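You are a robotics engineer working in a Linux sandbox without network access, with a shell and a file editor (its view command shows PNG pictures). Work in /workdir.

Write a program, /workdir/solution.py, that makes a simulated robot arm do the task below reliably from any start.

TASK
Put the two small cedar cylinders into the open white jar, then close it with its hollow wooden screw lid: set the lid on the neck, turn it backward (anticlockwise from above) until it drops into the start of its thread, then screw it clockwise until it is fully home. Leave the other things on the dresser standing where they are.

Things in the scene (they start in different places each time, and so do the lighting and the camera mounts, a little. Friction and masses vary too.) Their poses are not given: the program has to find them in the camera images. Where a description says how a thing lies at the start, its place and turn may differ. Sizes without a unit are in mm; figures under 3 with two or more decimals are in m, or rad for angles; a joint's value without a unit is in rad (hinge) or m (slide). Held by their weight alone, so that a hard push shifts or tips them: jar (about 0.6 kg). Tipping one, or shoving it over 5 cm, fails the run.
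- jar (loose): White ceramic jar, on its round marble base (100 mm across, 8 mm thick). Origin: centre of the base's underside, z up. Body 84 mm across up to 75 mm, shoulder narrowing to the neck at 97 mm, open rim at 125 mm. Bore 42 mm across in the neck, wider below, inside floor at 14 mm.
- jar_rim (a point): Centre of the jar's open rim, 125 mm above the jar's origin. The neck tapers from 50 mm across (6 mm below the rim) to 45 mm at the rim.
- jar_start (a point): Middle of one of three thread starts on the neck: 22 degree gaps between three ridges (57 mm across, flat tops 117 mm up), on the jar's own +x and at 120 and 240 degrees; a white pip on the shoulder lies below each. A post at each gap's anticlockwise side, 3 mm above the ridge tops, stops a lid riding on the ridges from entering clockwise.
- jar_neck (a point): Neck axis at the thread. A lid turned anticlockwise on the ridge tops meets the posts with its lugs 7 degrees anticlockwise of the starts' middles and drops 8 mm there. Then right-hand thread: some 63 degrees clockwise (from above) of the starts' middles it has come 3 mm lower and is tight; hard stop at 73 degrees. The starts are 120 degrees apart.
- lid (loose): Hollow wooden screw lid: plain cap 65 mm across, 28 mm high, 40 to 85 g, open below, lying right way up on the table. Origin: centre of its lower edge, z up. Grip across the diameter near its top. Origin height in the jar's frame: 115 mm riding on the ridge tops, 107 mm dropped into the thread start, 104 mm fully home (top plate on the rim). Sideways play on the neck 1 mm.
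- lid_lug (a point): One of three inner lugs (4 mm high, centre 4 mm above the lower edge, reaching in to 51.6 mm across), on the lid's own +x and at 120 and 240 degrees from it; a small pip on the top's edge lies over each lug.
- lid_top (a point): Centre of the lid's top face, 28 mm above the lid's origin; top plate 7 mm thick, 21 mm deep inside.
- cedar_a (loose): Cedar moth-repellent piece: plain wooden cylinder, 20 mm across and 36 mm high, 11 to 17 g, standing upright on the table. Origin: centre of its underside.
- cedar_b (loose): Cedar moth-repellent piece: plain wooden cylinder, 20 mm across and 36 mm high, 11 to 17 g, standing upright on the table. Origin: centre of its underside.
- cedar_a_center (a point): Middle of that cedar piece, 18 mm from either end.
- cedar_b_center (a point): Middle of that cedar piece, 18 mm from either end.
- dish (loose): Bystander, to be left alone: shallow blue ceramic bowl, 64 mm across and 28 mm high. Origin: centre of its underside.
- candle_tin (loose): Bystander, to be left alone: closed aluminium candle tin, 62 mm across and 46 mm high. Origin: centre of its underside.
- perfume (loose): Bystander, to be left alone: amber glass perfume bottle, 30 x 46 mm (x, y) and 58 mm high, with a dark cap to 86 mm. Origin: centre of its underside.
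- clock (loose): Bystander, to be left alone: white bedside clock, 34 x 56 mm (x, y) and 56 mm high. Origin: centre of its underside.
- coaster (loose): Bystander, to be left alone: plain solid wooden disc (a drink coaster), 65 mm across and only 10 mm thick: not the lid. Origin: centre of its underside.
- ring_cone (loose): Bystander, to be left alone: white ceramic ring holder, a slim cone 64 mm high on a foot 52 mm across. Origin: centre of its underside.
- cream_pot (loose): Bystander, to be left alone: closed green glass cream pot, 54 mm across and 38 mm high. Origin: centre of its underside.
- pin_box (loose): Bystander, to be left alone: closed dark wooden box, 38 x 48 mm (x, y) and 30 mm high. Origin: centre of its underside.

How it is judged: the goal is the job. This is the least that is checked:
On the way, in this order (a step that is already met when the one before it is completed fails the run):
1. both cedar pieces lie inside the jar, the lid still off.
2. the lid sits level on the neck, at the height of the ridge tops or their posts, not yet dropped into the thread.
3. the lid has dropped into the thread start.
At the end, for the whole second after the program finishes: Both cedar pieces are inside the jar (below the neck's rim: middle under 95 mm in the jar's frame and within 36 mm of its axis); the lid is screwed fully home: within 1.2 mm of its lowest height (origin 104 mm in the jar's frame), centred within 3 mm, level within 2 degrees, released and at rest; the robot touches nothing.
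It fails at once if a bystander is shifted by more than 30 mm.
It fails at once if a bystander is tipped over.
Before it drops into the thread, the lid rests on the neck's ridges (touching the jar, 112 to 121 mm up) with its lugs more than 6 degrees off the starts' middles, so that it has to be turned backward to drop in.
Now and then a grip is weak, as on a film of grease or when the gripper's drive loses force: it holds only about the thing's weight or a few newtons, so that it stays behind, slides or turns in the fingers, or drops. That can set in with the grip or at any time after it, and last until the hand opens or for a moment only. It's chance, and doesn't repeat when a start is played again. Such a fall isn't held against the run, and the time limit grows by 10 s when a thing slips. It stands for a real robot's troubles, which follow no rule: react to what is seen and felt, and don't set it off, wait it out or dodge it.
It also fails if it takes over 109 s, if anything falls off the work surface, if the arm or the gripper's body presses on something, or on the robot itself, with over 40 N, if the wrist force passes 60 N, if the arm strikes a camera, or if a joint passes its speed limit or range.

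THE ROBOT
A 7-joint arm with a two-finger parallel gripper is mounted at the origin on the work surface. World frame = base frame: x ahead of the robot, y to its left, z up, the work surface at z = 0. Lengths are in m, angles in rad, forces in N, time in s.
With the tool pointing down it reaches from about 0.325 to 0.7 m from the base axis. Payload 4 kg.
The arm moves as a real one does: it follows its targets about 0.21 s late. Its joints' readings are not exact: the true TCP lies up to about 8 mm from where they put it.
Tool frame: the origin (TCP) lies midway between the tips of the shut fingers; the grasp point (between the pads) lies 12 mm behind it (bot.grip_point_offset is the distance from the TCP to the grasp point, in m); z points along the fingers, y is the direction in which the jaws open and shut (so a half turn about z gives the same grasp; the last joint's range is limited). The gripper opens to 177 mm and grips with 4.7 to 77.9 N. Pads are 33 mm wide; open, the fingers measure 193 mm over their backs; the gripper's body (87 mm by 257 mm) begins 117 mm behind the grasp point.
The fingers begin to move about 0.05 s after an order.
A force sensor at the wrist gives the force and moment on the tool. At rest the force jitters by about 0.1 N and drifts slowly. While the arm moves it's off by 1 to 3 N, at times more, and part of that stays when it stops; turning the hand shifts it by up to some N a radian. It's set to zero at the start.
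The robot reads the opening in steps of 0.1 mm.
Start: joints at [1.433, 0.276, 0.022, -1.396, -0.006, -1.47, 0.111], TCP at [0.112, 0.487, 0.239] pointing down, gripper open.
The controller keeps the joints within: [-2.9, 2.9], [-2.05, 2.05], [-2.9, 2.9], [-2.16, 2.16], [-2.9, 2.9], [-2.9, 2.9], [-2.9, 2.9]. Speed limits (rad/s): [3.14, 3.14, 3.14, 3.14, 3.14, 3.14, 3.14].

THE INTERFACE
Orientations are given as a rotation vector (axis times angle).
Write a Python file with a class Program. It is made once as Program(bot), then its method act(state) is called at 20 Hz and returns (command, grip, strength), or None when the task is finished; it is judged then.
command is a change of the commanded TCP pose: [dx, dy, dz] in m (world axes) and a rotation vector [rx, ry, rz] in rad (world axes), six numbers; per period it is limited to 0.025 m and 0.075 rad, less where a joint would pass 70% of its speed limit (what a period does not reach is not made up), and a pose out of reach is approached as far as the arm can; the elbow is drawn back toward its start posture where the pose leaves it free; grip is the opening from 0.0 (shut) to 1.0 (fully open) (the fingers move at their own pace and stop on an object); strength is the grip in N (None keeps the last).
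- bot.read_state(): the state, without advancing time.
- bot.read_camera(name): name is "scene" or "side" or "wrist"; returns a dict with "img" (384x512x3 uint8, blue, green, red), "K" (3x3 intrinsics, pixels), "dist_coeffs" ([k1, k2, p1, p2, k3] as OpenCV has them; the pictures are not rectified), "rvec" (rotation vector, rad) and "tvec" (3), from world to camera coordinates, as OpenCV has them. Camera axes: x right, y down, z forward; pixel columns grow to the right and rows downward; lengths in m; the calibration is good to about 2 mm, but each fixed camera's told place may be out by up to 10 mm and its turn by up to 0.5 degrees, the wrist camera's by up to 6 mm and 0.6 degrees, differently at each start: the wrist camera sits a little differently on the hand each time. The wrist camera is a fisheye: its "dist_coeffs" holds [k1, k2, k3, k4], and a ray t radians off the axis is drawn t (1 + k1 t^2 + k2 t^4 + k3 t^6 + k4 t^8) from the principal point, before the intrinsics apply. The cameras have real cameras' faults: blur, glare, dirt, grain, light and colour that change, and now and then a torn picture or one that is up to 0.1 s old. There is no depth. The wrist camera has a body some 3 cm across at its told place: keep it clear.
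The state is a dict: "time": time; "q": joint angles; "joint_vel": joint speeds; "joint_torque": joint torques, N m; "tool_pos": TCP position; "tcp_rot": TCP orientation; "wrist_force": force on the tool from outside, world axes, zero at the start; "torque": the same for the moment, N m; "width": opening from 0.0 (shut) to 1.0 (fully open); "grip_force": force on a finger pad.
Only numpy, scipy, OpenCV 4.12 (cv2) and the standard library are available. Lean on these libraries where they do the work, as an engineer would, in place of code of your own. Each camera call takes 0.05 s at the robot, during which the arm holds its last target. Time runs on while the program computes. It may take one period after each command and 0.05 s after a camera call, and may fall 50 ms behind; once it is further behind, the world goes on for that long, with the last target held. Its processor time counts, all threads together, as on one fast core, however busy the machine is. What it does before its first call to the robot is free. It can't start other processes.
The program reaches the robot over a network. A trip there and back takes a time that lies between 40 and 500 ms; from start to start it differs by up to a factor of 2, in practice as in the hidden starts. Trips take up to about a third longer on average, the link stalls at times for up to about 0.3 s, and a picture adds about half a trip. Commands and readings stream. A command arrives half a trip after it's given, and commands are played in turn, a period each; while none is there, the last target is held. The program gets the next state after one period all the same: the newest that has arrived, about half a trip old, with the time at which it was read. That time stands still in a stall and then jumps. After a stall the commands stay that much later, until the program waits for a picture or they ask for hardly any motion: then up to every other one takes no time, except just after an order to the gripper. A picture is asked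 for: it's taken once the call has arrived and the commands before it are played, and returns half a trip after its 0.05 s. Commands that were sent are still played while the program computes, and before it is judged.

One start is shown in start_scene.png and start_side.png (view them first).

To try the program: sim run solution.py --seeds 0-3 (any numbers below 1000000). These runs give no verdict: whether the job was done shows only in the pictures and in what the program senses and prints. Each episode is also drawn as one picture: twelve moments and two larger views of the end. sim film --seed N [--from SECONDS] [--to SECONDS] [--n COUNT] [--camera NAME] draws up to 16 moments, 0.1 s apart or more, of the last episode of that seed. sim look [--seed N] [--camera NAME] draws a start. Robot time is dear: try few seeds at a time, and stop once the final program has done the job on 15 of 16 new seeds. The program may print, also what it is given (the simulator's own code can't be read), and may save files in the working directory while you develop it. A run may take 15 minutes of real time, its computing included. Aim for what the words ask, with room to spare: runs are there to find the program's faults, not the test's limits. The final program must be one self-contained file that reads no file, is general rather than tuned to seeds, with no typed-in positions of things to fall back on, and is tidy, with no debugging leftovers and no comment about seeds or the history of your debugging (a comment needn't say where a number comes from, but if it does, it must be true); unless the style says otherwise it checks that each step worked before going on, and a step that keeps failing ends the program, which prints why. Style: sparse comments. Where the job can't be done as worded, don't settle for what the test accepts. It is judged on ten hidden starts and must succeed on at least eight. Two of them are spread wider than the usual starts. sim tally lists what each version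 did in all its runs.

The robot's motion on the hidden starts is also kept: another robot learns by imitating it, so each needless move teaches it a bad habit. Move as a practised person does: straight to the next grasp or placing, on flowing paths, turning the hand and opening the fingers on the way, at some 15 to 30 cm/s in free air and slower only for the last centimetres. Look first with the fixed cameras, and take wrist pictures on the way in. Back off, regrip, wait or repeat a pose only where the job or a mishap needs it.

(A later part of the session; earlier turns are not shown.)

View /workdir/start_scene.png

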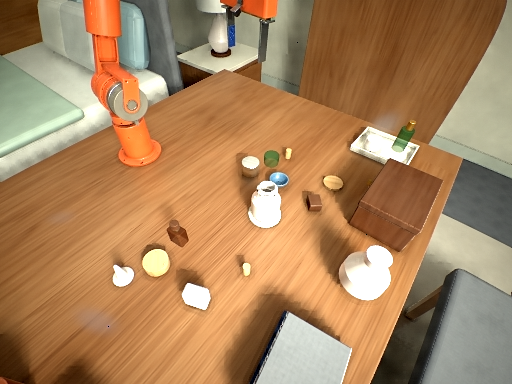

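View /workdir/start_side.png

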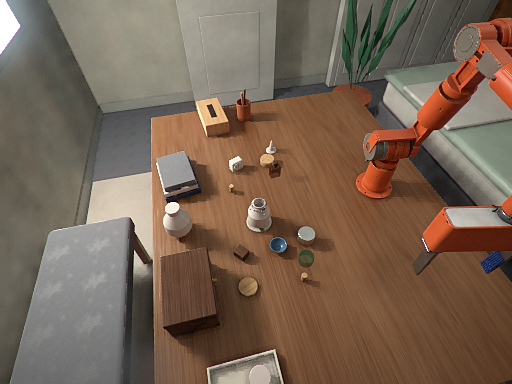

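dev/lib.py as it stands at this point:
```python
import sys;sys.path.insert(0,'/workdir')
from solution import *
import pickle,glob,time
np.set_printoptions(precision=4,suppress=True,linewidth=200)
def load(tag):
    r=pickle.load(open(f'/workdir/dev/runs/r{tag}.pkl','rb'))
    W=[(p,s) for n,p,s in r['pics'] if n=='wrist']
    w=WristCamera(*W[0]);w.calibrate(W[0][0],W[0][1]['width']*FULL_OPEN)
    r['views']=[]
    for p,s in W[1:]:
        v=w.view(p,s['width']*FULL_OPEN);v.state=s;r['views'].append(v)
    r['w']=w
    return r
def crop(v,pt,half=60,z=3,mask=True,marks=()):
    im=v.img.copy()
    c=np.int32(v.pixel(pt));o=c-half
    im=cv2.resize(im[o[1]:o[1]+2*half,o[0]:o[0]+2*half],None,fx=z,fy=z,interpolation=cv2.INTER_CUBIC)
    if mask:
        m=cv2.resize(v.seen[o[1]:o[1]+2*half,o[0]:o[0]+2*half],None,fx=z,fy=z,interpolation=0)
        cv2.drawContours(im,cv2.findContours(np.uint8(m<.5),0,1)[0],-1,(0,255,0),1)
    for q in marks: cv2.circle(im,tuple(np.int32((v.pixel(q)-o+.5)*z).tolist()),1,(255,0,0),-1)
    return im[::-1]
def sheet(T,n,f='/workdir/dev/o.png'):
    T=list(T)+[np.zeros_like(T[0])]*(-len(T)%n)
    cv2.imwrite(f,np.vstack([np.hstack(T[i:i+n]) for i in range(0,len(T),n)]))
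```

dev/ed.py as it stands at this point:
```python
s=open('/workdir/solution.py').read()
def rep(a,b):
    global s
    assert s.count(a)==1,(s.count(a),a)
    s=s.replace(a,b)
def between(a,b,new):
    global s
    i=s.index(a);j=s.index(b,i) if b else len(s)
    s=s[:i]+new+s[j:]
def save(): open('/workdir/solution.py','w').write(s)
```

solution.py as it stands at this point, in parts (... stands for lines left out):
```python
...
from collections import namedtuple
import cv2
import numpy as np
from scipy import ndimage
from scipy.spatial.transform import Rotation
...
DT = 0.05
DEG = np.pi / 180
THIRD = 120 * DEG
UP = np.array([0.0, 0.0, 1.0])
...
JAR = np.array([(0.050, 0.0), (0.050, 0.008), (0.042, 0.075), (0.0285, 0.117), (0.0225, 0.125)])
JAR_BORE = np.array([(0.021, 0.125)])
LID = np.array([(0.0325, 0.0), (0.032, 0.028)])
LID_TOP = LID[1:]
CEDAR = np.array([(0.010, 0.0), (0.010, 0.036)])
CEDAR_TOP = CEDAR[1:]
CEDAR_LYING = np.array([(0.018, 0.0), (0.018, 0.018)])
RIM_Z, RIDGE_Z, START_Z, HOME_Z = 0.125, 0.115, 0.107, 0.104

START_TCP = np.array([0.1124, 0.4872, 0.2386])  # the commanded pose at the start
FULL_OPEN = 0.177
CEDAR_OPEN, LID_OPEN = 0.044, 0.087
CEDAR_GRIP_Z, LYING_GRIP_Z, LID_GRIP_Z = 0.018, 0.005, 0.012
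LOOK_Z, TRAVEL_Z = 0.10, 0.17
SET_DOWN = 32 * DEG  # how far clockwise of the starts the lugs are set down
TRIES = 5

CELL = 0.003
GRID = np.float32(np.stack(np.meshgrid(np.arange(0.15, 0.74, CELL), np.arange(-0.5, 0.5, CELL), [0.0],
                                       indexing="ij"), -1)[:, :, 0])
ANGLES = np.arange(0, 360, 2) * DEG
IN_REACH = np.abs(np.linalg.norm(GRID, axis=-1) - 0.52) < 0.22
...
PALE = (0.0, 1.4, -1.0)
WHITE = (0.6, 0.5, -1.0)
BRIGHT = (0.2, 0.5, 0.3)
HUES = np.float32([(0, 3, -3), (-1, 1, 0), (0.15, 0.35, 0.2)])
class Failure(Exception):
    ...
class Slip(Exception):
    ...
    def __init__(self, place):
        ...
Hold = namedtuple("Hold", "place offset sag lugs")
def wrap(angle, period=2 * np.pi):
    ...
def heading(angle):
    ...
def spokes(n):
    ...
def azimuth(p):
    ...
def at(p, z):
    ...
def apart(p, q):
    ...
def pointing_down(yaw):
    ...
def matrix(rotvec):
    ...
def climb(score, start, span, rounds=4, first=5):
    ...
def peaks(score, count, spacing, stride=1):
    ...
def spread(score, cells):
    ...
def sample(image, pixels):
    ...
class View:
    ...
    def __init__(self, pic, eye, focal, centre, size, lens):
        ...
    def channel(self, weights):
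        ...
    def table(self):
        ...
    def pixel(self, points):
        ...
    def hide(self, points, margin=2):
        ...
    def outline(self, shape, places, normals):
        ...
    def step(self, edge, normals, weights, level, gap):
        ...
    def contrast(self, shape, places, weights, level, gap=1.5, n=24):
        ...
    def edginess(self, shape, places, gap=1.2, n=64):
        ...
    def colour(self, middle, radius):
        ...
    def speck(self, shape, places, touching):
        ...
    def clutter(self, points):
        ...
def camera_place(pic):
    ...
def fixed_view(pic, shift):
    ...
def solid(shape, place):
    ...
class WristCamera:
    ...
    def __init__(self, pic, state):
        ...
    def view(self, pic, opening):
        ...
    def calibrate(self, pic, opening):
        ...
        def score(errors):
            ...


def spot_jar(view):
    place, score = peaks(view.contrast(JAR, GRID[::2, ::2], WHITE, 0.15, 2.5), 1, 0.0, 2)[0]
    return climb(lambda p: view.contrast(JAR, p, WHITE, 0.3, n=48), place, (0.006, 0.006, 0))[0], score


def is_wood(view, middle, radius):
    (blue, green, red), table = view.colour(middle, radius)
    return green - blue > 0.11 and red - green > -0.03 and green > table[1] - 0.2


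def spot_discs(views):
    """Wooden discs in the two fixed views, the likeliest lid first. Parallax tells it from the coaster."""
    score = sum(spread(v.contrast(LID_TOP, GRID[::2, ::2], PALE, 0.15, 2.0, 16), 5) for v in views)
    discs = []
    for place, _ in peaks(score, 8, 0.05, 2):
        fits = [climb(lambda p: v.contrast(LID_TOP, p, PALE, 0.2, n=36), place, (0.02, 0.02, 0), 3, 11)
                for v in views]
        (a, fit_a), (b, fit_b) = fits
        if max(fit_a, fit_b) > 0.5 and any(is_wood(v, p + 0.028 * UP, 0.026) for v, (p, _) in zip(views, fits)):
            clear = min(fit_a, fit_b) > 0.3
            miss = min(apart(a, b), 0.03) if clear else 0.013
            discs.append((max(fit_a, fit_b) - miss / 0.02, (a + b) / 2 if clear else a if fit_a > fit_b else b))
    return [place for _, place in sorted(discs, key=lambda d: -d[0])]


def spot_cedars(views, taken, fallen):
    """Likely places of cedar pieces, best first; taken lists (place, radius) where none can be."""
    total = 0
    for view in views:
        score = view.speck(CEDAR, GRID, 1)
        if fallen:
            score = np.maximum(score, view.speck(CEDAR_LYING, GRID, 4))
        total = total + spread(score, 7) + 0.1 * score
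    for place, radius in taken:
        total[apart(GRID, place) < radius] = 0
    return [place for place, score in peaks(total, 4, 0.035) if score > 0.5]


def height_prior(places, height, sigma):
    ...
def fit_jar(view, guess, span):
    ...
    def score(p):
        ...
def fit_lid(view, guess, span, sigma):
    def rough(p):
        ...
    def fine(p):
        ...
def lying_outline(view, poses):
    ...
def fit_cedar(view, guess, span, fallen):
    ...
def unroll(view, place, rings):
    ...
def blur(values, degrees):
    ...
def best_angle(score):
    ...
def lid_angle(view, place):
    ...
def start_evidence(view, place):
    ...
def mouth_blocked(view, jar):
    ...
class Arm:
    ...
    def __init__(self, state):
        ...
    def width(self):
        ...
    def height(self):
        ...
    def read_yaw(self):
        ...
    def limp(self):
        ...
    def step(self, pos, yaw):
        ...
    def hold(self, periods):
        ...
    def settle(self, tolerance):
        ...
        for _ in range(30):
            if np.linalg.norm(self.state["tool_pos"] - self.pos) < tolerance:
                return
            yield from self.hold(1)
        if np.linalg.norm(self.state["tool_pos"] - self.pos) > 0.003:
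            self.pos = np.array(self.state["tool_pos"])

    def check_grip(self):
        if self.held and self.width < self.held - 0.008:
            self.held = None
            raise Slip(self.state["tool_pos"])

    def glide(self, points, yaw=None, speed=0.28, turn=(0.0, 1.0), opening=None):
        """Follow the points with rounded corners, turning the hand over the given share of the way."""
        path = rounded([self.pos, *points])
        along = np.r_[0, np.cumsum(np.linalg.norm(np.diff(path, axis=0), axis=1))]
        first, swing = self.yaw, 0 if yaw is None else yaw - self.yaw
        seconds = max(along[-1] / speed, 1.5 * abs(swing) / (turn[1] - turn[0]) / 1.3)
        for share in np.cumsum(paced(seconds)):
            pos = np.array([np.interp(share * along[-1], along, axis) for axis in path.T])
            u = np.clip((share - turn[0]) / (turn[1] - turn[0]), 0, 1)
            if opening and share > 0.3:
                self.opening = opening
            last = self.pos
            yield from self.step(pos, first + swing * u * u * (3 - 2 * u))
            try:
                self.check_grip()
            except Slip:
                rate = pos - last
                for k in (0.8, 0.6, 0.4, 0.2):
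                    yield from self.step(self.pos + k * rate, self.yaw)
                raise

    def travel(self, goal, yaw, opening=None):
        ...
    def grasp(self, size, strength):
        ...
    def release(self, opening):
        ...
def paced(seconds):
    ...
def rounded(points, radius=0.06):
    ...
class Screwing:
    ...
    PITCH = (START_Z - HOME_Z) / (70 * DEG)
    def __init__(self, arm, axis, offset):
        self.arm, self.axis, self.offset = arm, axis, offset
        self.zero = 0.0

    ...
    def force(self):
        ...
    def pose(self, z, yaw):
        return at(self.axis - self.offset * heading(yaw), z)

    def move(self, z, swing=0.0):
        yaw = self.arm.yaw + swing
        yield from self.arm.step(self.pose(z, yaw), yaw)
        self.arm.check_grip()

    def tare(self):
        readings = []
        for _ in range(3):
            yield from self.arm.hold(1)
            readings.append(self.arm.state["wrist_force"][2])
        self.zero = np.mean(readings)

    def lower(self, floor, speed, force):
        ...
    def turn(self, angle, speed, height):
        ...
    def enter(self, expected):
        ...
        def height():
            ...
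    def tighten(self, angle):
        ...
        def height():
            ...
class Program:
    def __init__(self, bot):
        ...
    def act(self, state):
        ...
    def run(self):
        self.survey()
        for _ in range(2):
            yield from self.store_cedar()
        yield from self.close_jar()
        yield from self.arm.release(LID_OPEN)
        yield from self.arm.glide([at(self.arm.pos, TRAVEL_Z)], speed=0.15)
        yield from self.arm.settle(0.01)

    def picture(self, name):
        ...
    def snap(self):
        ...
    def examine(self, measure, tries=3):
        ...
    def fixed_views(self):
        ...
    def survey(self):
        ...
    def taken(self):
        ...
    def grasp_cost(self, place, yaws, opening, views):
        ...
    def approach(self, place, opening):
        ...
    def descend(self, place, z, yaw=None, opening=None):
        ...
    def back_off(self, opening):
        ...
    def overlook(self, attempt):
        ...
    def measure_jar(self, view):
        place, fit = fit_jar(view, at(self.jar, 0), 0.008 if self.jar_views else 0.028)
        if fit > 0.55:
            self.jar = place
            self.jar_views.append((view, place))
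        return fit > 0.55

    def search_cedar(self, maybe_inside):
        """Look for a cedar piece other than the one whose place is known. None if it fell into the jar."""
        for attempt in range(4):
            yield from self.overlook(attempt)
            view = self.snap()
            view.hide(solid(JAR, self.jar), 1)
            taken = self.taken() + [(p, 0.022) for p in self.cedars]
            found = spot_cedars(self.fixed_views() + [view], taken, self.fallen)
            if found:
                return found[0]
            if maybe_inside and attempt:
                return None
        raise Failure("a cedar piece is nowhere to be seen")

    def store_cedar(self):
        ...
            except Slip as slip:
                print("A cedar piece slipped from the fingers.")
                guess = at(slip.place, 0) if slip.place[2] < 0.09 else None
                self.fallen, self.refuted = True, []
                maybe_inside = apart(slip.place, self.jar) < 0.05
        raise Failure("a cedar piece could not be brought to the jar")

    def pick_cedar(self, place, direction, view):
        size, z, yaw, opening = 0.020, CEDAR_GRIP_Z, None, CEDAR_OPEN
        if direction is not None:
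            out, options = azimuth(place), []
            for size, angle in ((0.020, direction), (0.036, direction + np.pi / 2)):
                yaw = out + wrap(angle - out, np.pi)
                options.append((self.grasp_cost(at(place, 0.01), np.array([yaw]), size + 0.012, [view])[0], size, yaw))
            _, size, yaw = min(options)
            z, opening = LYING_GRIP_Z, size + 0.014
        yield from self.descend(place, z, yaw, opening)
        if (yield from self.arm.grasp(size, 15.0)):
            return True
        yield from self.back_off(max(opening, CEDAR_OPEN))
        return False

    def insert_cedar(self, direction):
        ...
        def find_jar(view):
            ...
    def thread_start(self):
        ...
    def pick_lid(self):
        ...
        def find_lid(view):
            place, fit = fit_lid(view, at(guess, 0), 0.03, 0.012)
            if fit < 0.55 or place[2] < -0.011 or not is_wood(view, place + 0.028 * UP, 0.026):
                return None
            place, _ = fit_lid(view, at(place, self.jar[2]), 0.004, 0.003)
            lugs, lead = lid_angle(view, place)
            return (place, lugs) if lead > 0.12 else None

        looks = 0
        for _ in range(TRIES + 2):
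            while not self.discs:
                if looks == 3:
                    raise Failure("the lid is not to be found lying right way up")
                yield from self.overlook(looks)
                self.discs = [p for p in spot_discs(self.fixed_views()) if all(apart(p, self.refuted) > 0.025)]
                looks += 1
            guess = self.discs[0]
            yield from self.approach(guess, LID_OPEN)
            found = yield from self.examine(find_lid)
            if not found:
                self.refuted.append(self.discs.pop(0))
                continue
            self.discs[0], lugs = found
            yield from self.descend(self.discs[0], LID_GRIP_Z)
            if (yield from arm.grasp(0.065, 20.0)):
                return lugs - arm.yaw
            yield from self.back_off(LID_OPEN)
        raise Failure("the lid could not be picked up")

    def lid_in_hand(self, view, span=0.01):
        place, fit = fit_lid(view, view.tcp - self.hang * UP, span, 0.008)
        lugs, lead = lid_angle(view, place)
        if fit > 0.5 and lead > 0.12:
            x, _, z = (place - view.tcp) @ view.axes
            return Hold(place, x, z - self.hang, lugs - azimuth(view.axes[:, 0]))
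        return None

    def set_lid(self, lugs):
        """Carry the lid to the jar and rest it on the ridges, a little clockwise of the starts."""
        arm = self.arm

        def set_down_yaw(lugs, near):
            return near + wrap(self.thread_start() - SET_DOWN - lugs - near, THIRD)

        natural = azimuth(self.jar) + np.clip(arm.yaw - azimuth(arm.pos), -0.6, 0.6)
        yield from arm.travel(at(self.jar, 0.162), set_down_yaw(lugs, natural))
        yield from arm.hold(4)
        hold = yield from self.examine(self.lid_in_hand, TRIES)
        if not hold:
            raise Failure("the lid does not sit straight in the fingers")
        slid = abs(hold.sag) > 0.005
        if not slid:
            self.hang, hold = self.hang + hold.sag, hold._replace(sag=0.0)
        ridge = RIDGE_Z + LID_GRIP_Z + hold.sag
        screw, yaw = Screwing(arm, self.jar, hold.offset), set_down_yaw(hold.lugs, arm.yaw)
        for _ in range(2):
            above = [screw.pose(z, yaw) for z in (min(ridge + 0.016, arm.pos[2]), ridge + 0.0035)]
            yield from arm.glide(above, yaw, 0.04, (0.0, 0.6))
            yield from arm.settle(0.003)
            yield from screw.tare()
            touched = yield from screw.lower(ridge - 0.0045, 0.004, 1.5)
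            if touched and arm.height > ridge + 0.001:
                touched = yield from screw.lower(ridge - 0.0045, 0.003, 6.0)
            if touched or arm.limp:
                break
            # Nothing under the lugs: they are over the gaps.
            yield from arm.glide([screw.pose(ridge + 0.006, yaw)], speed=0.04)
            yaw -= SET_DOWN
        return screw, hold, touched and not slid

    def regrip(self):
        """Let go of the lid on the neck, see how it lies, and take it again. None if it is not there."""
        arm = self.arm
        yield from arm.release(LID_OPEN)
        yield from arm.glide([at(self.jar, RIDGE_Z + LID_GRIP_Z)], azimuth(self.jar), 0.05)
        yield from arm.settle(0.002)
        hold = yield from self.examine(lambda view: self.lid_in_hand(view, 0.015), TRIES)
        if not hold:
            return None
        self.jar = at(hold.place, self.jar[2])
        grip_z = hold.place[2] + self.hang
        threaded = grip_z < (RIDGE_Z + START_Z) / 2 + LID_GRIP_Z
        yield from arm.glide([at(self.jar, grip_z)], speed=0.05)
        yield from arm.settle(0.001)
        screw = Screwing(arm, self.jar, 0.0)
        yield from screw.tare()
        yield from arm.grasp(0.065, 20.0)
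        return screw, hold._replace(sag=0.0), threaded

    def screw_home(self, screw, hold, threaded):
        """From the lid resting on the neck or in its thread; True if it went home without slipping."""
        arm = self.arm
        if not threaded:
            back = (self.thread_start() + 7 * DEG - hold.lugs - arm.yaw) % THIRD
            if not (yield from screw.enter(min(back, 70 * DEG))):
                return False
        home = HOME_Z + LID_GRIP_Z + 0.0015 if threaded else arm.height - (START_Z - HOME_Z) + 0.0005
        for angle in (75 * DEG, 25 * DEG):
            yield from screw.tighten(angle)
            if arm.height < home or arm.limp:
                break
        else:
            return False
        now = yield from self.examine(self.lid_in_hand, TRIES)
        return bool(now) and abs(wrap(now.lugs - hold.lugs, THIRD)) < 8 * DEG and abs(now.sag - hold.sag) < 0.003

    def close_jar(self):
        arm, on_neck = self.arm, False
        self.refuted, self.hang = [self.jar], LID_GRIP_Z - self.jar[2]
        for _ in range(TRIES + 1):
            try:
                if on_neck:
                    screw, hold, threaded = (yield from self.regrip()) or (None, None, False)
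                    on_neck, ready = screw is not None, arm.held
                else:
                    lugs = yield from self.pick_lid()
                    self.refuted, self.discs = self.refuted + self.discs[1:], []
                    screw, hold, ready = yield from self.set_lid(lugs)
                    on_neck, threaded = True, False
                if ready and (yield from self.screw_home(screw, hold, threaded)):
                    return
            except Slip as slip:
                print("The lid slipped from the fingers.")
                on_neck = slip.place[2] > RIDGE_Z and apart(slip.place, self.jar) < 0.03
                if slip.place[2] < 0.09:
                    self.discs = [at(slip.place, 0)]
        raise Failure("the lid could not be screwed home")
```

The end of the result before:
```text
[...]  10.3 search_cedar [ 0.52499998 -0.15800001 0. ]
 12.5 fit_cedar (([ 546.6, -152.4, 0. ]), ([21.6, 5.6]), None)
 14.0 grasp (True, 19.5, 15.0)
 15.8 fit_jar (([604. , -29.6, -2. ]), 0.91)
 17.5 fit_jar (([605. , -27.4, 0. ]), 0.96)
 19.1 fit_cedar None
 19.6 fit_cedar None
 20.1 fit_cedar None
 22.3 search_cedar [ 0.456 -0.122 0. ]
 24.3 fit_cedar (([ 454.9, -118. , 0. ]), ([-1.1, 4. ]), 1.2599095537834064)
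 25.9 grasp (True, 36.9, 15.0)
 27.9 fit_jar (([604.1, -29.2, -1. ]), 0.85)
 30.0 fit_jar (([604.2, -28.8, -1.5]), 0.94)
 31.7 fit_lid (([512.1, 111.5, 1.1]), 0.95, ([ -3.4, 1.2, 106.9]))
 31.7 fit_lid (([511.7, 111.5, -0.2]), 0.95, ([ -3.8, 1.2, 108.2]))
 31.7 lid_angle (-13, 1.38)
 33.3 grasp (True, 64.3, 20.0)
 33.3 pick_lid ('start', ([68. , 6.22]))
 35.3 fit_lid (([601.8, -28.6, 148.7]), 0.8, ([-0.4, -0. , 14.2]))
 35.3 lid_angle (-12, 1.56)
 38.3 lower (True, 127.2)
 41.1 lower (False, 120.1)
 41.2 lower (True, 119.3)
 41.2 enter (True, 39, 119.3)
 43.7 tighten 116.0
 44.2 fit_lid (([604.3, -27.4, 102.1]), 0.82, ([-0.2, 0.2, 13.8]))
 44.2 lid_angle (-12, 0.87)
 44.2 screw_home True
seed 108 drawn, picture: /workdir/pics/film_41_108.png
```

```bash
cd /workdir; sim film --seed 104 --from 19.8 --to 23 --n 8 --camera side;  sim film --seed 105 --from 22.8 --to 27 --n 12 --camera side; cat > dev/h2.py <<'E'
from lib import *
T=[]
for a in sys.argv[1:]:
    t,lo,hi=a.split(':');r=load(t)
    for v in r['views']:
        if float(lo)<v.state['time']<float(hi):
            im=crop(v,v.tcp-0.04*UP,75,2,False).copy();cv2.putText(im,'%s %.1f'%(t,v.state['time']),(3,15),0,.5,(255,255,255));T.append(im)
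sheet(T,5)
E
python3 dev/h2.py 104b:20:28 105c:22:27.3 105c:33:34 108a:24:31 103a:30:37
```

View /workdir/dev/o.png

```text
picture: /workdir/pics/part_2_104.png
picture: /workdir/pics/part_3_105.png
```

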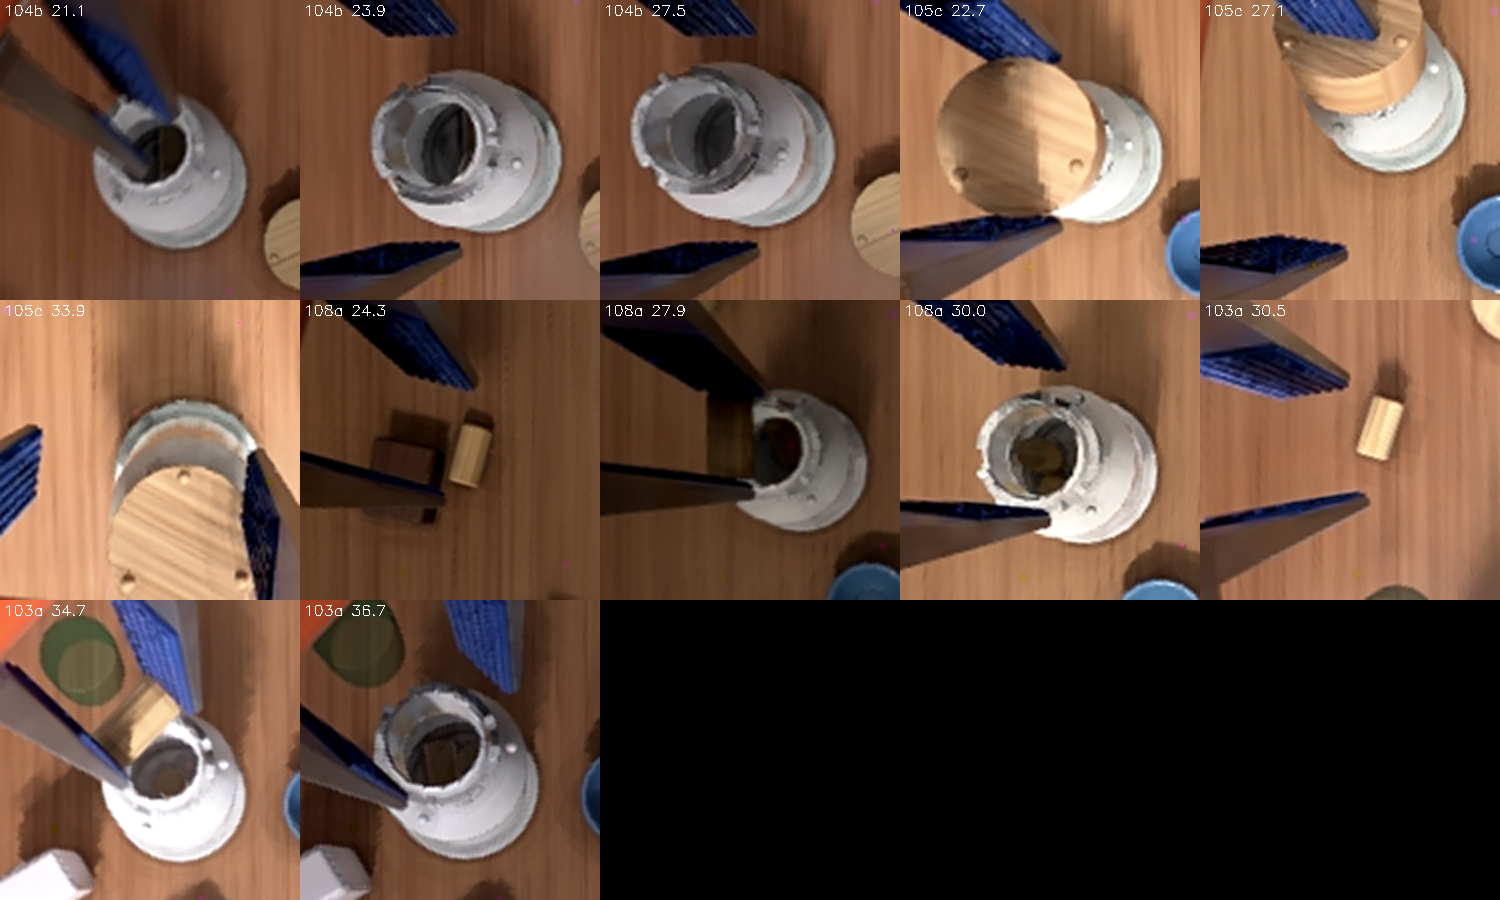

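View /workdir/pics/part_3_105.png

```bash
cd /workdir; python3 - <<'E'
import pickle,numpy as np
np.set_printoptions(precision=1,suppress=True,linewidth=200)
S=pickle.load(open('dev/runs/r105c.pkl','rb'))['st']
for s in [s for s in S if 22.7<s['time']<27.3][::2]: print('%.2f'%s['time'],s['cmd']*1e3,s['tool_pos']*1e3,round(s['width']*177,1),round(s['grip_force'],1),s['wrist_force'])
for t,lo,hi in (('102',20.3,21.6),('107e',5.5,6.8),('103a',13.2,14.6)):
  print(t)
  for s in [s for s in pickle.load(open(f'dev/runs/r{t}.pkl','rb'))['st'] if lo<s['time']<hi][::2]: print('%.2f'%s['time'],(s['cmd'][2]*1e3).round(),(s['tool_pos'][2]*1e3).round(),round(s['width']*177,1),round(s['grip_force'],1),s['wrist_force'])
E
```

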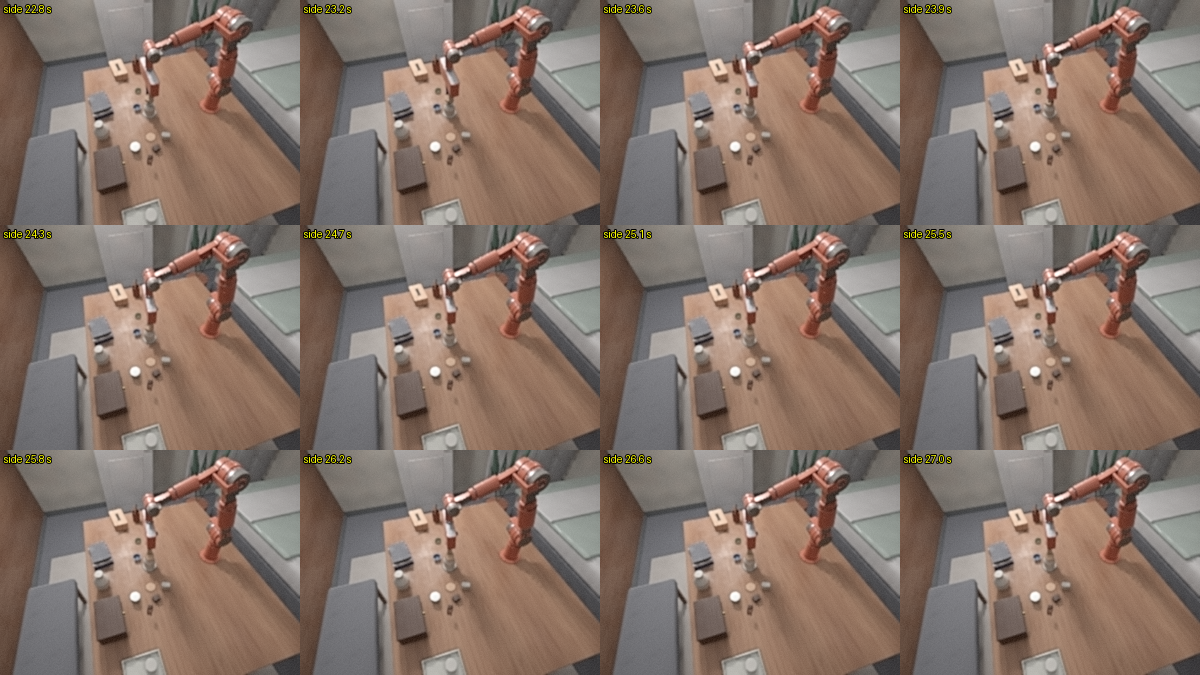

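```text
22.90 [475.4 -65.8 159.9] [475.5 -66.2 162.5] 64.3 20.0 [ 1.5 -2.4 -0.5]
23.00 [475.4 -65.8 157. ] [475.5 -66.3 162.3] 64.3 20.0 [ 1.8 -2.7 -0.8]
23.10 [475.4 -65.8 153.1] [475.4 -66.4 162.1] 64.3 20.0 [ 1.9 -2.7 -0.6]
23.20 [475.5 -65.8 149.2] [475.5 -66.4 161.8] 65.6 0.0 [ 2.3 -2.6  0.1]
23.29 [475.5 -65.9 145.3] [475.6 -66.2 160.9] 68.5 0.0 [ 2.1 -2.5  0.2]
23.39 [475.5 -65.9 141.3] [475.6 -66.1 158.8] 68.9 0.0 [ 2.2 -2.8  0.6]
23.50 [475.5 -65.9 137.4] [475.5 -66.  155.5] 69.0 0.0 [ 1.7 -3.3  0.1]
23.60 [475.6 -65.9 133.9] [475.5 -65.9 151.9] 69.0 0.0 [ 1.9 -2.4 -0.2]
23.69 [475.6 -65.9 131.6] [475.5 -65.9 148.4] 68.2 0.0 [ 1.6 -3.4 -0. ]
23.80 [475.6 -65.9 130.4] [475.6 -65.8 144.2] 52.1 0.0 [ 2.1 -3.3  0.1]
23.90 [475.6 -65.9 129.8] [475.4 -67.9 141.3] 32.8 4.6 [ 2.2 -8.   9.8]
24.00 [475.6 -65.9 129.6] [474.7 -76.3 140.8] 13.0 11.2 [ -0.8 -13.1  22.3]
24.10 [475.6 -65.9 129.6] [475.4 -77.3 140.4] 1.9 18.2 [-3.3 -5.5 36.4]
24.19 [475.6 -65.9 129.6] [475.6 -76.8 140.2] 0.5 21.2 [-5.5 -4.4 42.5]
24.30 [475.6 -65.9 129.6] [475.7 -77.1 140.1] 1.7 22.3 [-7.1 -8.  44.4]
24.39 [475.6 -65.9 129.6] [476.1 -80.6 140. ] 15.5 20.8 [ -5.  -11.3  42.2]
24.49 [475.6 -65.9 129.6] [477.2 -80.3 138.2] 34.9 15.7 [ -1.9 -14.2  34.8]
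24.59 [475.6 -65.9 129.6] [478.6 -80.5 138.4] 54.8 14.5 [ -0.5 -12.7  32.4]
24.69 [475.6 -65.9 129.6] [479.2 -80.5 138.5] 74.8 7.2 [  0.3 -13.2  22.3]
24.80 [475.5 -65.9 129.3] [478.2 -79.9 137.5] 85.6 13.4 [ -1.  -12.3  32.5]
24.89 [475.5 -65.8 128.5] [478.2 -80.2 137.6] 86.7 13.4 [ -0.8 -12.   32.4]
25.00 [475.4 -65.8 127.7] [478.2 -80.3 137.6] 86.9 13.5 [ -0.7 -12.2  32.5]
25.10 [475.3 -65.8 127.1] [478.2 -80.3 137.6] 86.9 13.5 [ -0.7 -12.1  32.5]
25.20 [475.3 -65.8 127. ] [478.2 -80.2 137.6] 86.9 13.8 [ -1.4 -12.1  33.1]
25.30 [475.3 -65.8 127. ] [478.2 -80.2 137.5] 86.9 14.6 [ -2.8 -12.1  35.2]
25.40 [475.3 -65.8 127. ] [478.3 -80.2 137.5] 86.9 15.3 [ -3.9 -11.5  36.6]
25.50 [475.3 -65.8 127. ] [478.3 -80.2 137.4] 86.9 16.9 [ -5.1 -11.1  40.1]
25.60 [475.3 -65.8 127. ] [478.3 -80.2 137.4] 86.9 17.5 [ -5.6 -11.1  41.3]
25.70 [475.3 -65.8 127. ] [478.2 -80.2 137.4] 86.9 17.8 [ -5.7 -11.   42. ]
25.80 [475.3 -65.8 127. ] [478.2 -80.2 137.4] 86.9 18.1 [ -5.6 -11.2  42.5]
25.89 [475.3 -65.8 127. ] [478.2 -80.2 137.4] 86.9 18.3 [ -5.6 -11.2  42.9]
25.99 [475.3 -65.8 127. ] [478.2 -80.2 137.3] 86.9 18.5 [ -5.5 -11.3  43.3]
26.10 [475.3 -65.8 127. ] [478.1 -80.2 137.3] 86.9 18.7 [ -5.3 -11.3  43.8]
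26.19 [475.3 -65.8 127. ] [478.1 -80.2 137.3] 86.9 18.8 [ -5.3 -11.3  44. ]
26.29 [475.3 -65.8 127. ] [478.1 -80.2 137.3] 86.9 19.0 [ -5.2 -11.3  44.6]
26.40 [475.3 -65.8 127. ] [478.1 -80.2 137.3] 86.9 19.0 [ -5.1 -11.3  44.2]
26.50 [475.3 -65.8 127. ] [478.1 -80.2 137.3] 86.9 18.9 [ -4.9 -11.2  44.5]
26.59 [475.3 -65.8 127. ] [478.1 -80.2 137.3] 86.9 18.9 [ -4.7 -11.2  44.3]
26.70 [478.1 -80.2 137.3] [478.1 -80.2 137.3] 86.9 18.9 [ -4.7 -11.3  44.3]
27.18 [478.1 -80.2 137.3] [478.  -80.2 137.3] 86.9 18.9 [ -4.2 -11.2  44.1]
102
20.32 12.0 14.0 81.4 0.0 [ 0.6  0.2 -0. ]
20.43 12.0 13.0 64.3 20.1 [0.6 0.8 0.9]
20.52 15.0 13.0 64.3 20.0 [0.4 1.4 4.6]
20.63 26.0 12.0 64.5 8.7 [0.5 0.5 0.9]
20.73 47.0 12.0 64.6 4.9 [0.8 0.7 0.3]
20.83 73.0 12.0 64.6 4.8 [0.4 0.8 0.1]
20.92 100.0 12.0 64.6 4.8 [ 0.1 -0.3 -1.6]
21.03 127.0 23.0 64.5 4.8 [ 0.4 -0.2 -2.2]
21.12 146.0 39.0 33.9 0.0 [1.4 0.9 0.5]
21.23 154.0 64.0 4.3 0.0 [ 0.2 -1.1 -0.5]
21.33 151.0 89.0 0.6 0.0 [ 0.1 -0.8 -1.1]
21.43 140.0 112.0 0.5 0.0 [-0.2  0.6  0.2]
21.52 123.0 132.0 0.5 0.0 [0.9 0.2 0.7]
107e
5.54 18.0 19.0 24.0 0.0 [-1.2 -0.4  0. ]
5.65 19.0 19.0 19.5 15.0 [-1.4  0.   5.5]
5.74 25.0 18.0 19.5 15.0 [-1.1  0.3 10.2]
5.84 41.0 16.0 19.9 1.4 [-1.4 -0.1 -0.2]
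5.94 65.0 16.0 19.9 1.2 [-0.8  0.1 -0.3]
6.05 92.0 17.0 19.9 1.2 [-1.1  0.3 -0.8]
6.14 119.0 25.0 19.8 1.2 [-0.8 -0.2 -2.1]
6.25 143.0 43.0 7.3 0.0 [-0.5  0.5 -0.7]
6.35 156.0 66.0 0.9 0.0 [-1.8  0.3  0.3]
6.43 158.0 86.0 0.5 0.0 [-0.5  0.3  0.7]
6.54 152.0 114.0 0.5 0.0 [-1.5  1.2  0.3]
6.65 139.0 136.0 0.5 0.0 [-0.1  1.   0.5]
6.75 120.0 149.0 0.5 0.0 [-1.4 -0.3  0.6]
103a
13.22 18.0 20.0 41.7 0.0 [-0.9 -0.8 -0.3]
13.33 18.0 19.0 24.0 0.2 [-0.4 -1.1  0. ]
13.44 19.0 19.0 19.5 15.0 [-0.9 -0.9  1.3]
13.54 26.0 19.0 19.5 15.0 [-0.8 -1.2  2.2]
13.64 42.0 18.0 19.9 0.9 [-0.7 -1.1  0.1]
13.73 66.0 18.0 19.9 0.5 [-0.5 -1.3  0.1]
13.83 94.0 18.0 19.9 0.5 [-0.5 -1.2  0. ]
13.94 121.0 19.0 19.9 0.5 [-1.3 -0.5 -2. ]
14.03 147.0 29.0 19.8 0.5 [-2.  -1.2 -2.6]
14.14 166.0 50.0 5.3 0.0 [-0.1 -2.  -0.7]
14.23 176.0 72.0 0.8 0.0 [-1.4 -0.2 -1.1]
14.32 178.0 94.0 0.5 0.0 [-0.7  0.1  0.2]
14.43 176.0 124.0 0.5 0.0 [-1.5  1.2 -0.7]
14.54 166.0 148.0 0.5 0.0 [-0.4 -1.6 -0.1]
```

```bash
cd /workdir/dev; python3 - <<'E'
from ed import *
between('    def check_grip','    def glide','''    def check_grip(self):
        if self.held and self.width < self.held - 0.008:
            self.opening, self.held = self.held + 0.022, None
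            raise Slip(self.state["tool_pos"])

''')
rep('''                rate = pos - last
''','''                rate = at(pos - last, max(pos[2] - last[2], 0))
''')
rep("def spot_cedars(views, taken, fallen):","def spot_cedars(views, taken, fallen, least=0.5):")
rep("if score > 0.5]","if score > least]")
rep('''        for _ in range(2):
            yield from self.store_cedar()
''','''        yield from self.store_cedars()
''')
between('    def search_cedar','    def pick_cedar','''    def search_cedar(self, looks, least):
        for attempt in range(looks):
            yield from self.overlook(attempt)
            view = self.snap()
            view.hide(solid(JAR, self.jar), 1)
            found = spot_cedars(self.fixed_views() + [view], self.taken(), self.fallen, least)
            if found:
                return found[:1]
        return []

    def store_cedars(self):
        arm, left, lost_over_jar = self.arm, 2, 0
        for _ in range(2 * TRIES):
            may_be_inside = lost_over_jar >= left
            self.cedars = self.cedars or (yield from self.search_cedar(*((2, 1.0) if may_be_inside else (4, 0.5))))
            if not self.cedars:
                if may_be_inside:
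                    return
                raise Failure("a cedar piece is nowhere to be seen")
            guess = self.cedars.pop(0)
            yield from self.approach(guess, CEDAR_OPEN)
            found = yield from self.examine(lambda view: fit_cedar(view, guess, 0.035, self.fallen))
            if not found:
                self.refuted.append(guess)
                continue
            place, direction, view = found
            if not (yield from self.pick_cedar(place, direction, view)):
                self.cedars.insert(0, place)
                self.fallen = True
                continue
            try:
                yield from self.insert_cedar(None if direction is None else direction - arm.yaw)
            except Slip as slip:
                print("A cedar piece slipped from the fingers.")
                self.fallen, self.refuted = True, []
                if slip.place[2] < 0.09:
                    self.cedars.insert(0, at(slip.place, 0))
                else:
                    lost_over_jar += apart(slip.place, self.jar) < 0.04
                continue
            left -= 1
            if not left:
                return
        raise Failure("the cedar pieces could not be brought to the jar")

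''')
between('    def lid_in_hand','    def set_lid','''    def see_lid(self, view, guess, span):
        place, fit = fit_lid(view, guess, span, 0.008)
        lugs, lead = lid_angle(view, place)
        if fit > 0.5 and lead > 0.12 and is_tan(view, place + 0.028 * UP, 0.026):
            x, _, z = (place - view.tcp) @ view.axes
            return Hold(place, x, z - self.hang, lugs - azimuth(view.axes[:, 0]))
        return None

    def lid_in_hand(self, view):
        return self.see_lid(view, view.tcp - self.hang * UP, 0.01)

    def lid_on_neck(self, view):
        hold = self.see_lid(view, self.jar + (RIDGE_Z - 0.003) * UP, 0.02)
        if hold:
            view.hide(solid(LID, hold.place))
            place, fit = fit_jar(view, at(self.jar, 0), 0.015)
            if fit > 0.45:
                self.jar = at(place, self.jar[2])
        return hold

''')
between('    def set_lid',None,'''    def set_lid(self, lugs):
        """Carry the lid to the jar and rest it on the ridges, a little clockwise of the starts.

        Returns the means to screw it and how it is held, or None if it has to be taken anew."""
        arm = self.arm

        def set_down_yaw(lugs, near):
            return near + wrap(self.thread_start() - SET_DOWN - lugs - near, THIRD)

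        natural = azimuth(self.jar) + np.clip(arm.yaw - azimuth(arm.pos), -0.6, 0.6)
        yield from arm.travel(at(self.jar, LID_HOVER_Z), set_down_yaw(lugs, natural))
        yield from arm.hold(4)
        hold = yield from self.examine(self.lid_in_hand, TRIES)
        if not hold:
            print("The lid has tilted in the fingers; putting it back.")
            yield from arm.travel(at(self.lid_spot, 0.026), self.lid_yaw)
            yield from arm.settle(0.01)
            yield from self.back_off(LID_OPEN + 0.01)
            self.discs = [self.lid_spot]
            return None
        slid = abs(hold.sag) > 0.005
        if not slid:
            self.hang, hold = self.hang + hold.sag, hold._replace(sag=0.0)
        ridge = RIDGE_Z + LID_GRIP_Z + hold.sag
        screw, yaw = Screwing(arm, self.jar, hold.offset), set_down_yaw(hold.lugs, arm.yaw)
        for _ in range(2):
            above = [screw.pose(z, yaw) for z in (min(ridge + 0.016, arm.pos[2]), ridge + 0.0035)]
            yield from arm.glide(above, yaw, 0.04, (0.0, 0.6))
            yield from arm.settle(0.003)
            yield from screw.tare()
            touched = yield from screw.lower(ridge - 0.0045, 0.004, 1.5)
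            if touched and arm.height > ridge + 0.001:
                touched = yield from screw.lower(ridge - 0.0045, 0.003, 6.0)
            if touched or arm.limp:
                break
            # Nothing under the lugs: they are over the gaps.
            yield from arm.glide([screw.pose(ridge + 0.006, yaw)], speed=0.04)
            yaw -= SET_DOWN
        self.on_neck = True
        return (screw, hold, False) if touched and not slid else None

    def regrip(self):
        """Let go of the lid on the neck, see how it lies, and take it again. Returns what set_lid does."""
        arm = self.arm
        yield from arm.release(LID_OPEN)
        yield from arm.glide([at(self.jar, LID_HOVER_Z)], azimuth(self.jar), 0.1)
        yield from arm.settle(0.003)
        hold = yield from self.examine(self.lid_on_neck)
        if not hold:
            self.on_neck = False
            return None
        grip_z = hold.place[2] + self.hang
        level = grip_z - LID_GRIP_Z
        yield from arm.glide([at(hold.place, arm.pos[2] - 0.01), at(hold.place, grip_z)], speed=0.08)
        yield from arm.settle(0.002)
        screw = Screwing(arm, hold.place, 0.0)
        if not (yield from arm.grasp(0.065, 20.0)):
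            return None
        if level > RIDGE_Z + 0.005 or level > START_Z + 0.004 and apart(hold.place, self.jar) > 0.004:
            self.on_neck = False
            return (yield from self.set_lid(hold.lugs))
        hold = yield from self.examine(self.lid_in_hand, TRIES)
        return hold and (screw, hold, level < START_Z + 0.004)

    def screw_home(self, screw, hold, threaded):
        """From the lid resting on the neck or in its thread; True if it went home without slipping."""
        arm = self.arm
        if not threaded:
            back = (self.thread_start() + 7 * DEG - hold.lugs - arm.yaw) % THIRD
            if not (yield from screw.enter(min(back, 70 * DEG))):
                return False
        home = HOME_Z + LID_GRIP_Z + 0.002 if threaded else arm.height - (START_Z - HOME_Z) + 0.0005
        for angle in (75 * DEG, 25 * DEG):
            yield from screw.tighten(angle)
            if arm.height < home or arm.limp:
                break
        else:
            return False
        now = yield from self.examine(self.lid_in_hand, TRIES)
        return bool(now) and abs(wrap(now.lugs - hold.lugs, THIRD)) < 8 * DEG and abs(now.sag - hold.sag) < 0.003

    def close_jar(self):
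        arm = self.arm
        self.refuted, self.hang, self.on_neck = [self.jar], LID_GRIP_Z - self.jar[2], False
        for _ in range(TRIES + 1):
            try:
                if self.on_neck:
                    seated = yield from self.regrip()
                else:
                    seated = yield from self.set_lid((yield from self.pick_lid()))
                if seated and (yield from self.screw_home(*seated)):
                    return
            except Slip as slip:
                print("The lid slipped from the fingers.")
                self.on_neck = slip.place[2] > HOME_Z and apart(slip.place, self.jar) < 0.03
                if self.on_neck:
                    yield from arm.step(at(arm.pos, min(max(arm.pos[2], arm.height), arm.pos[2] + 0.02)), arm.yaw)
                elif slip.place[2] < 0.09:
                    self.discs = [at(slip.place, 0)]
        raise Failure("the lid could not be screwed home")
''')
rep('''            if (yield from arm.grasp(0.065, 20.0)):
                return lugs - arm.yaw
''','''            if (yield from arm.grasp(0.065, 20.0)):
                self.lid_spot, self.lid_yaw = self.discs[0], arm.yaw
                self.refuted, self.discs = self.refuted + self.discs[1:], []
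                return lugs - arm.yaw
''')
rep('''        self.zero = 0.0
''','''        self.zero = arm.state["wrist_force"][2]
''')
rep('''    def tare(self):
''','''    def tare(self):
        """Follow the sensor's drift, but not so far as to hide a contact."""
''')
rep("self.zero = np.mean(readings)","self.zero = min(np.mean(readings), self.zero + 2)")
rep("LOOK_Z, TRAVEL_Z = 0.10, 0.17","LOOK_Z, LID_HOVER_Z, TRAVEL_Z = 0.10, 0.162, 0.17")
between('def is_wood','def spot_discs','''def is_wood(view, middle, radius, darkest=-0.2):
    (blue, green, red), table = view.colour(middle, radius)
    return green - blue > 0.11 and red - green > -0.03 and green - table[1] > darkest


''')
rep("is_tan(view, place + 0.028 * UP, 0.026)","is_wood(view, place + 0.028 * UP, 0.026, -1.0)")
save()
E
cd ..; cat > dev/n.py <<'E'
from lib import *
for f in sorted(glob.glob('/workdir/dev/runs/r*.pkl')):
    t=f.split('/r')[-1][:-4];r=load(t);o=[]
    for v in r['views']:
        w=v.state['width']*177
        if abs(w-64.4)<2: p=fit_lid(v,v.tcp-.014*UP,.01,.008)[0];k='h'
        elif w>80 and v.tcp[2]<.115: p=fit_lid(v,at(v.tcp,0),.03,.008)[0];k='t'
        else: continue
        (b,g,rr),tb=v.colour(p+.028*UP,.026);o.append('%s %.2f %.2f %.2f (tb %.2f)|'%(k,g-b,rr-g,g-tb[1],tb[1]-tb[0]))
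    print(t,*o[:4])
E
python3 dev/n.py
```

```text
0 t 0.23 0.20 0.37 (tb 0.30)| h 0.24 0.16 0.20 (tb 0.22)| h 0.24 0.21 0.21 (tb 0.25)|
100 t 0.26 0.18 0.39 (tb 0.24)| h 0.26 0.18 0.22 (tb 0.24)| h 0.26 0.18 0.17 (tb 0.26)|
101 t 0.32 0.19 0.42 (tb 0.37)| h 0.34 0.20 0.32 (tb 0.33)| h 0.33 0.18 0.19 (tb 0.31)|
102 t 0.26 0.21 0.34 (tb 0.30)| t 0.27 0.22 0.39 (tb 0.33)| h 0.25 0.21 -0.12 (tb 0.19)| h 0.26 0.20 0.16 (tb 0.23)|
103a t 0.24 0.10 0.53 (tb 0.24)| h 0.25 0.21 -0.18 (tb 0.18)| h 0.25 0.21 0.40 (tb 0.23)|
104b t 0.28 0.19 0.39 (tb 0.27)|
105c t 0.18 0.02 0.29 (tb 0.28)| h 0.26 0.25 -0.24 (tb 0.25)| t 0.32 0.32 0.04 (tb 0.31)| t 0.29 0.31 0.03 (tb 0.29)|
106d t 0.26 0.22 0.48 (tb 0.33)| h 0.28 0.30 0.20 (tb 0.28)| h 0.30 0.30 0.35 (tb 0.34)| h 0.28 0.30 0.34 (tb 0.34)|
107e t 0.02 0.00 0.29 (tb 0.20)| t 0.15 0.10 0.49 (tb 0.21)| h 0.16 0.11 0.34 (tb 0.18)| h 0.16 0.11 0.23 (tb 0.18)|
108a t 0.34 0.21 0.56 (tb 0.33)| h 0.32 0.20 0.43 (tb 0.25)| h 0.35 0.22 0.12 (tb 0.22)|
14 t 0.20 0.22 0.50 (tb 0.21)| h 0.17 0.22 0.22 (tb 0.13)| h 0.19 0.22 0.35 (tb 0.09)|
15 t 0.12 0.13 0.34 (tb 0.12)| h 0.13 0.18 -0.22 (tb 0.11)| h 0.13 0.17 0.27 (tb 0.12)|
17 t 0.43 0.28 0.54 (tb 0.50)| h 0.46 0.31 -0.03 (tb 0.44)| h 0.45 0.29 0.30 (tb 0.43)|
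5 t 0.24 0.24 0.46 (tb 0.28)| h 0.27 0.27 0.44 (tb 0.13)| h 0.24 0.25 0.42 (tb 0.21)| h 0.23 0.12 0.38 (tb 0.18)|
```

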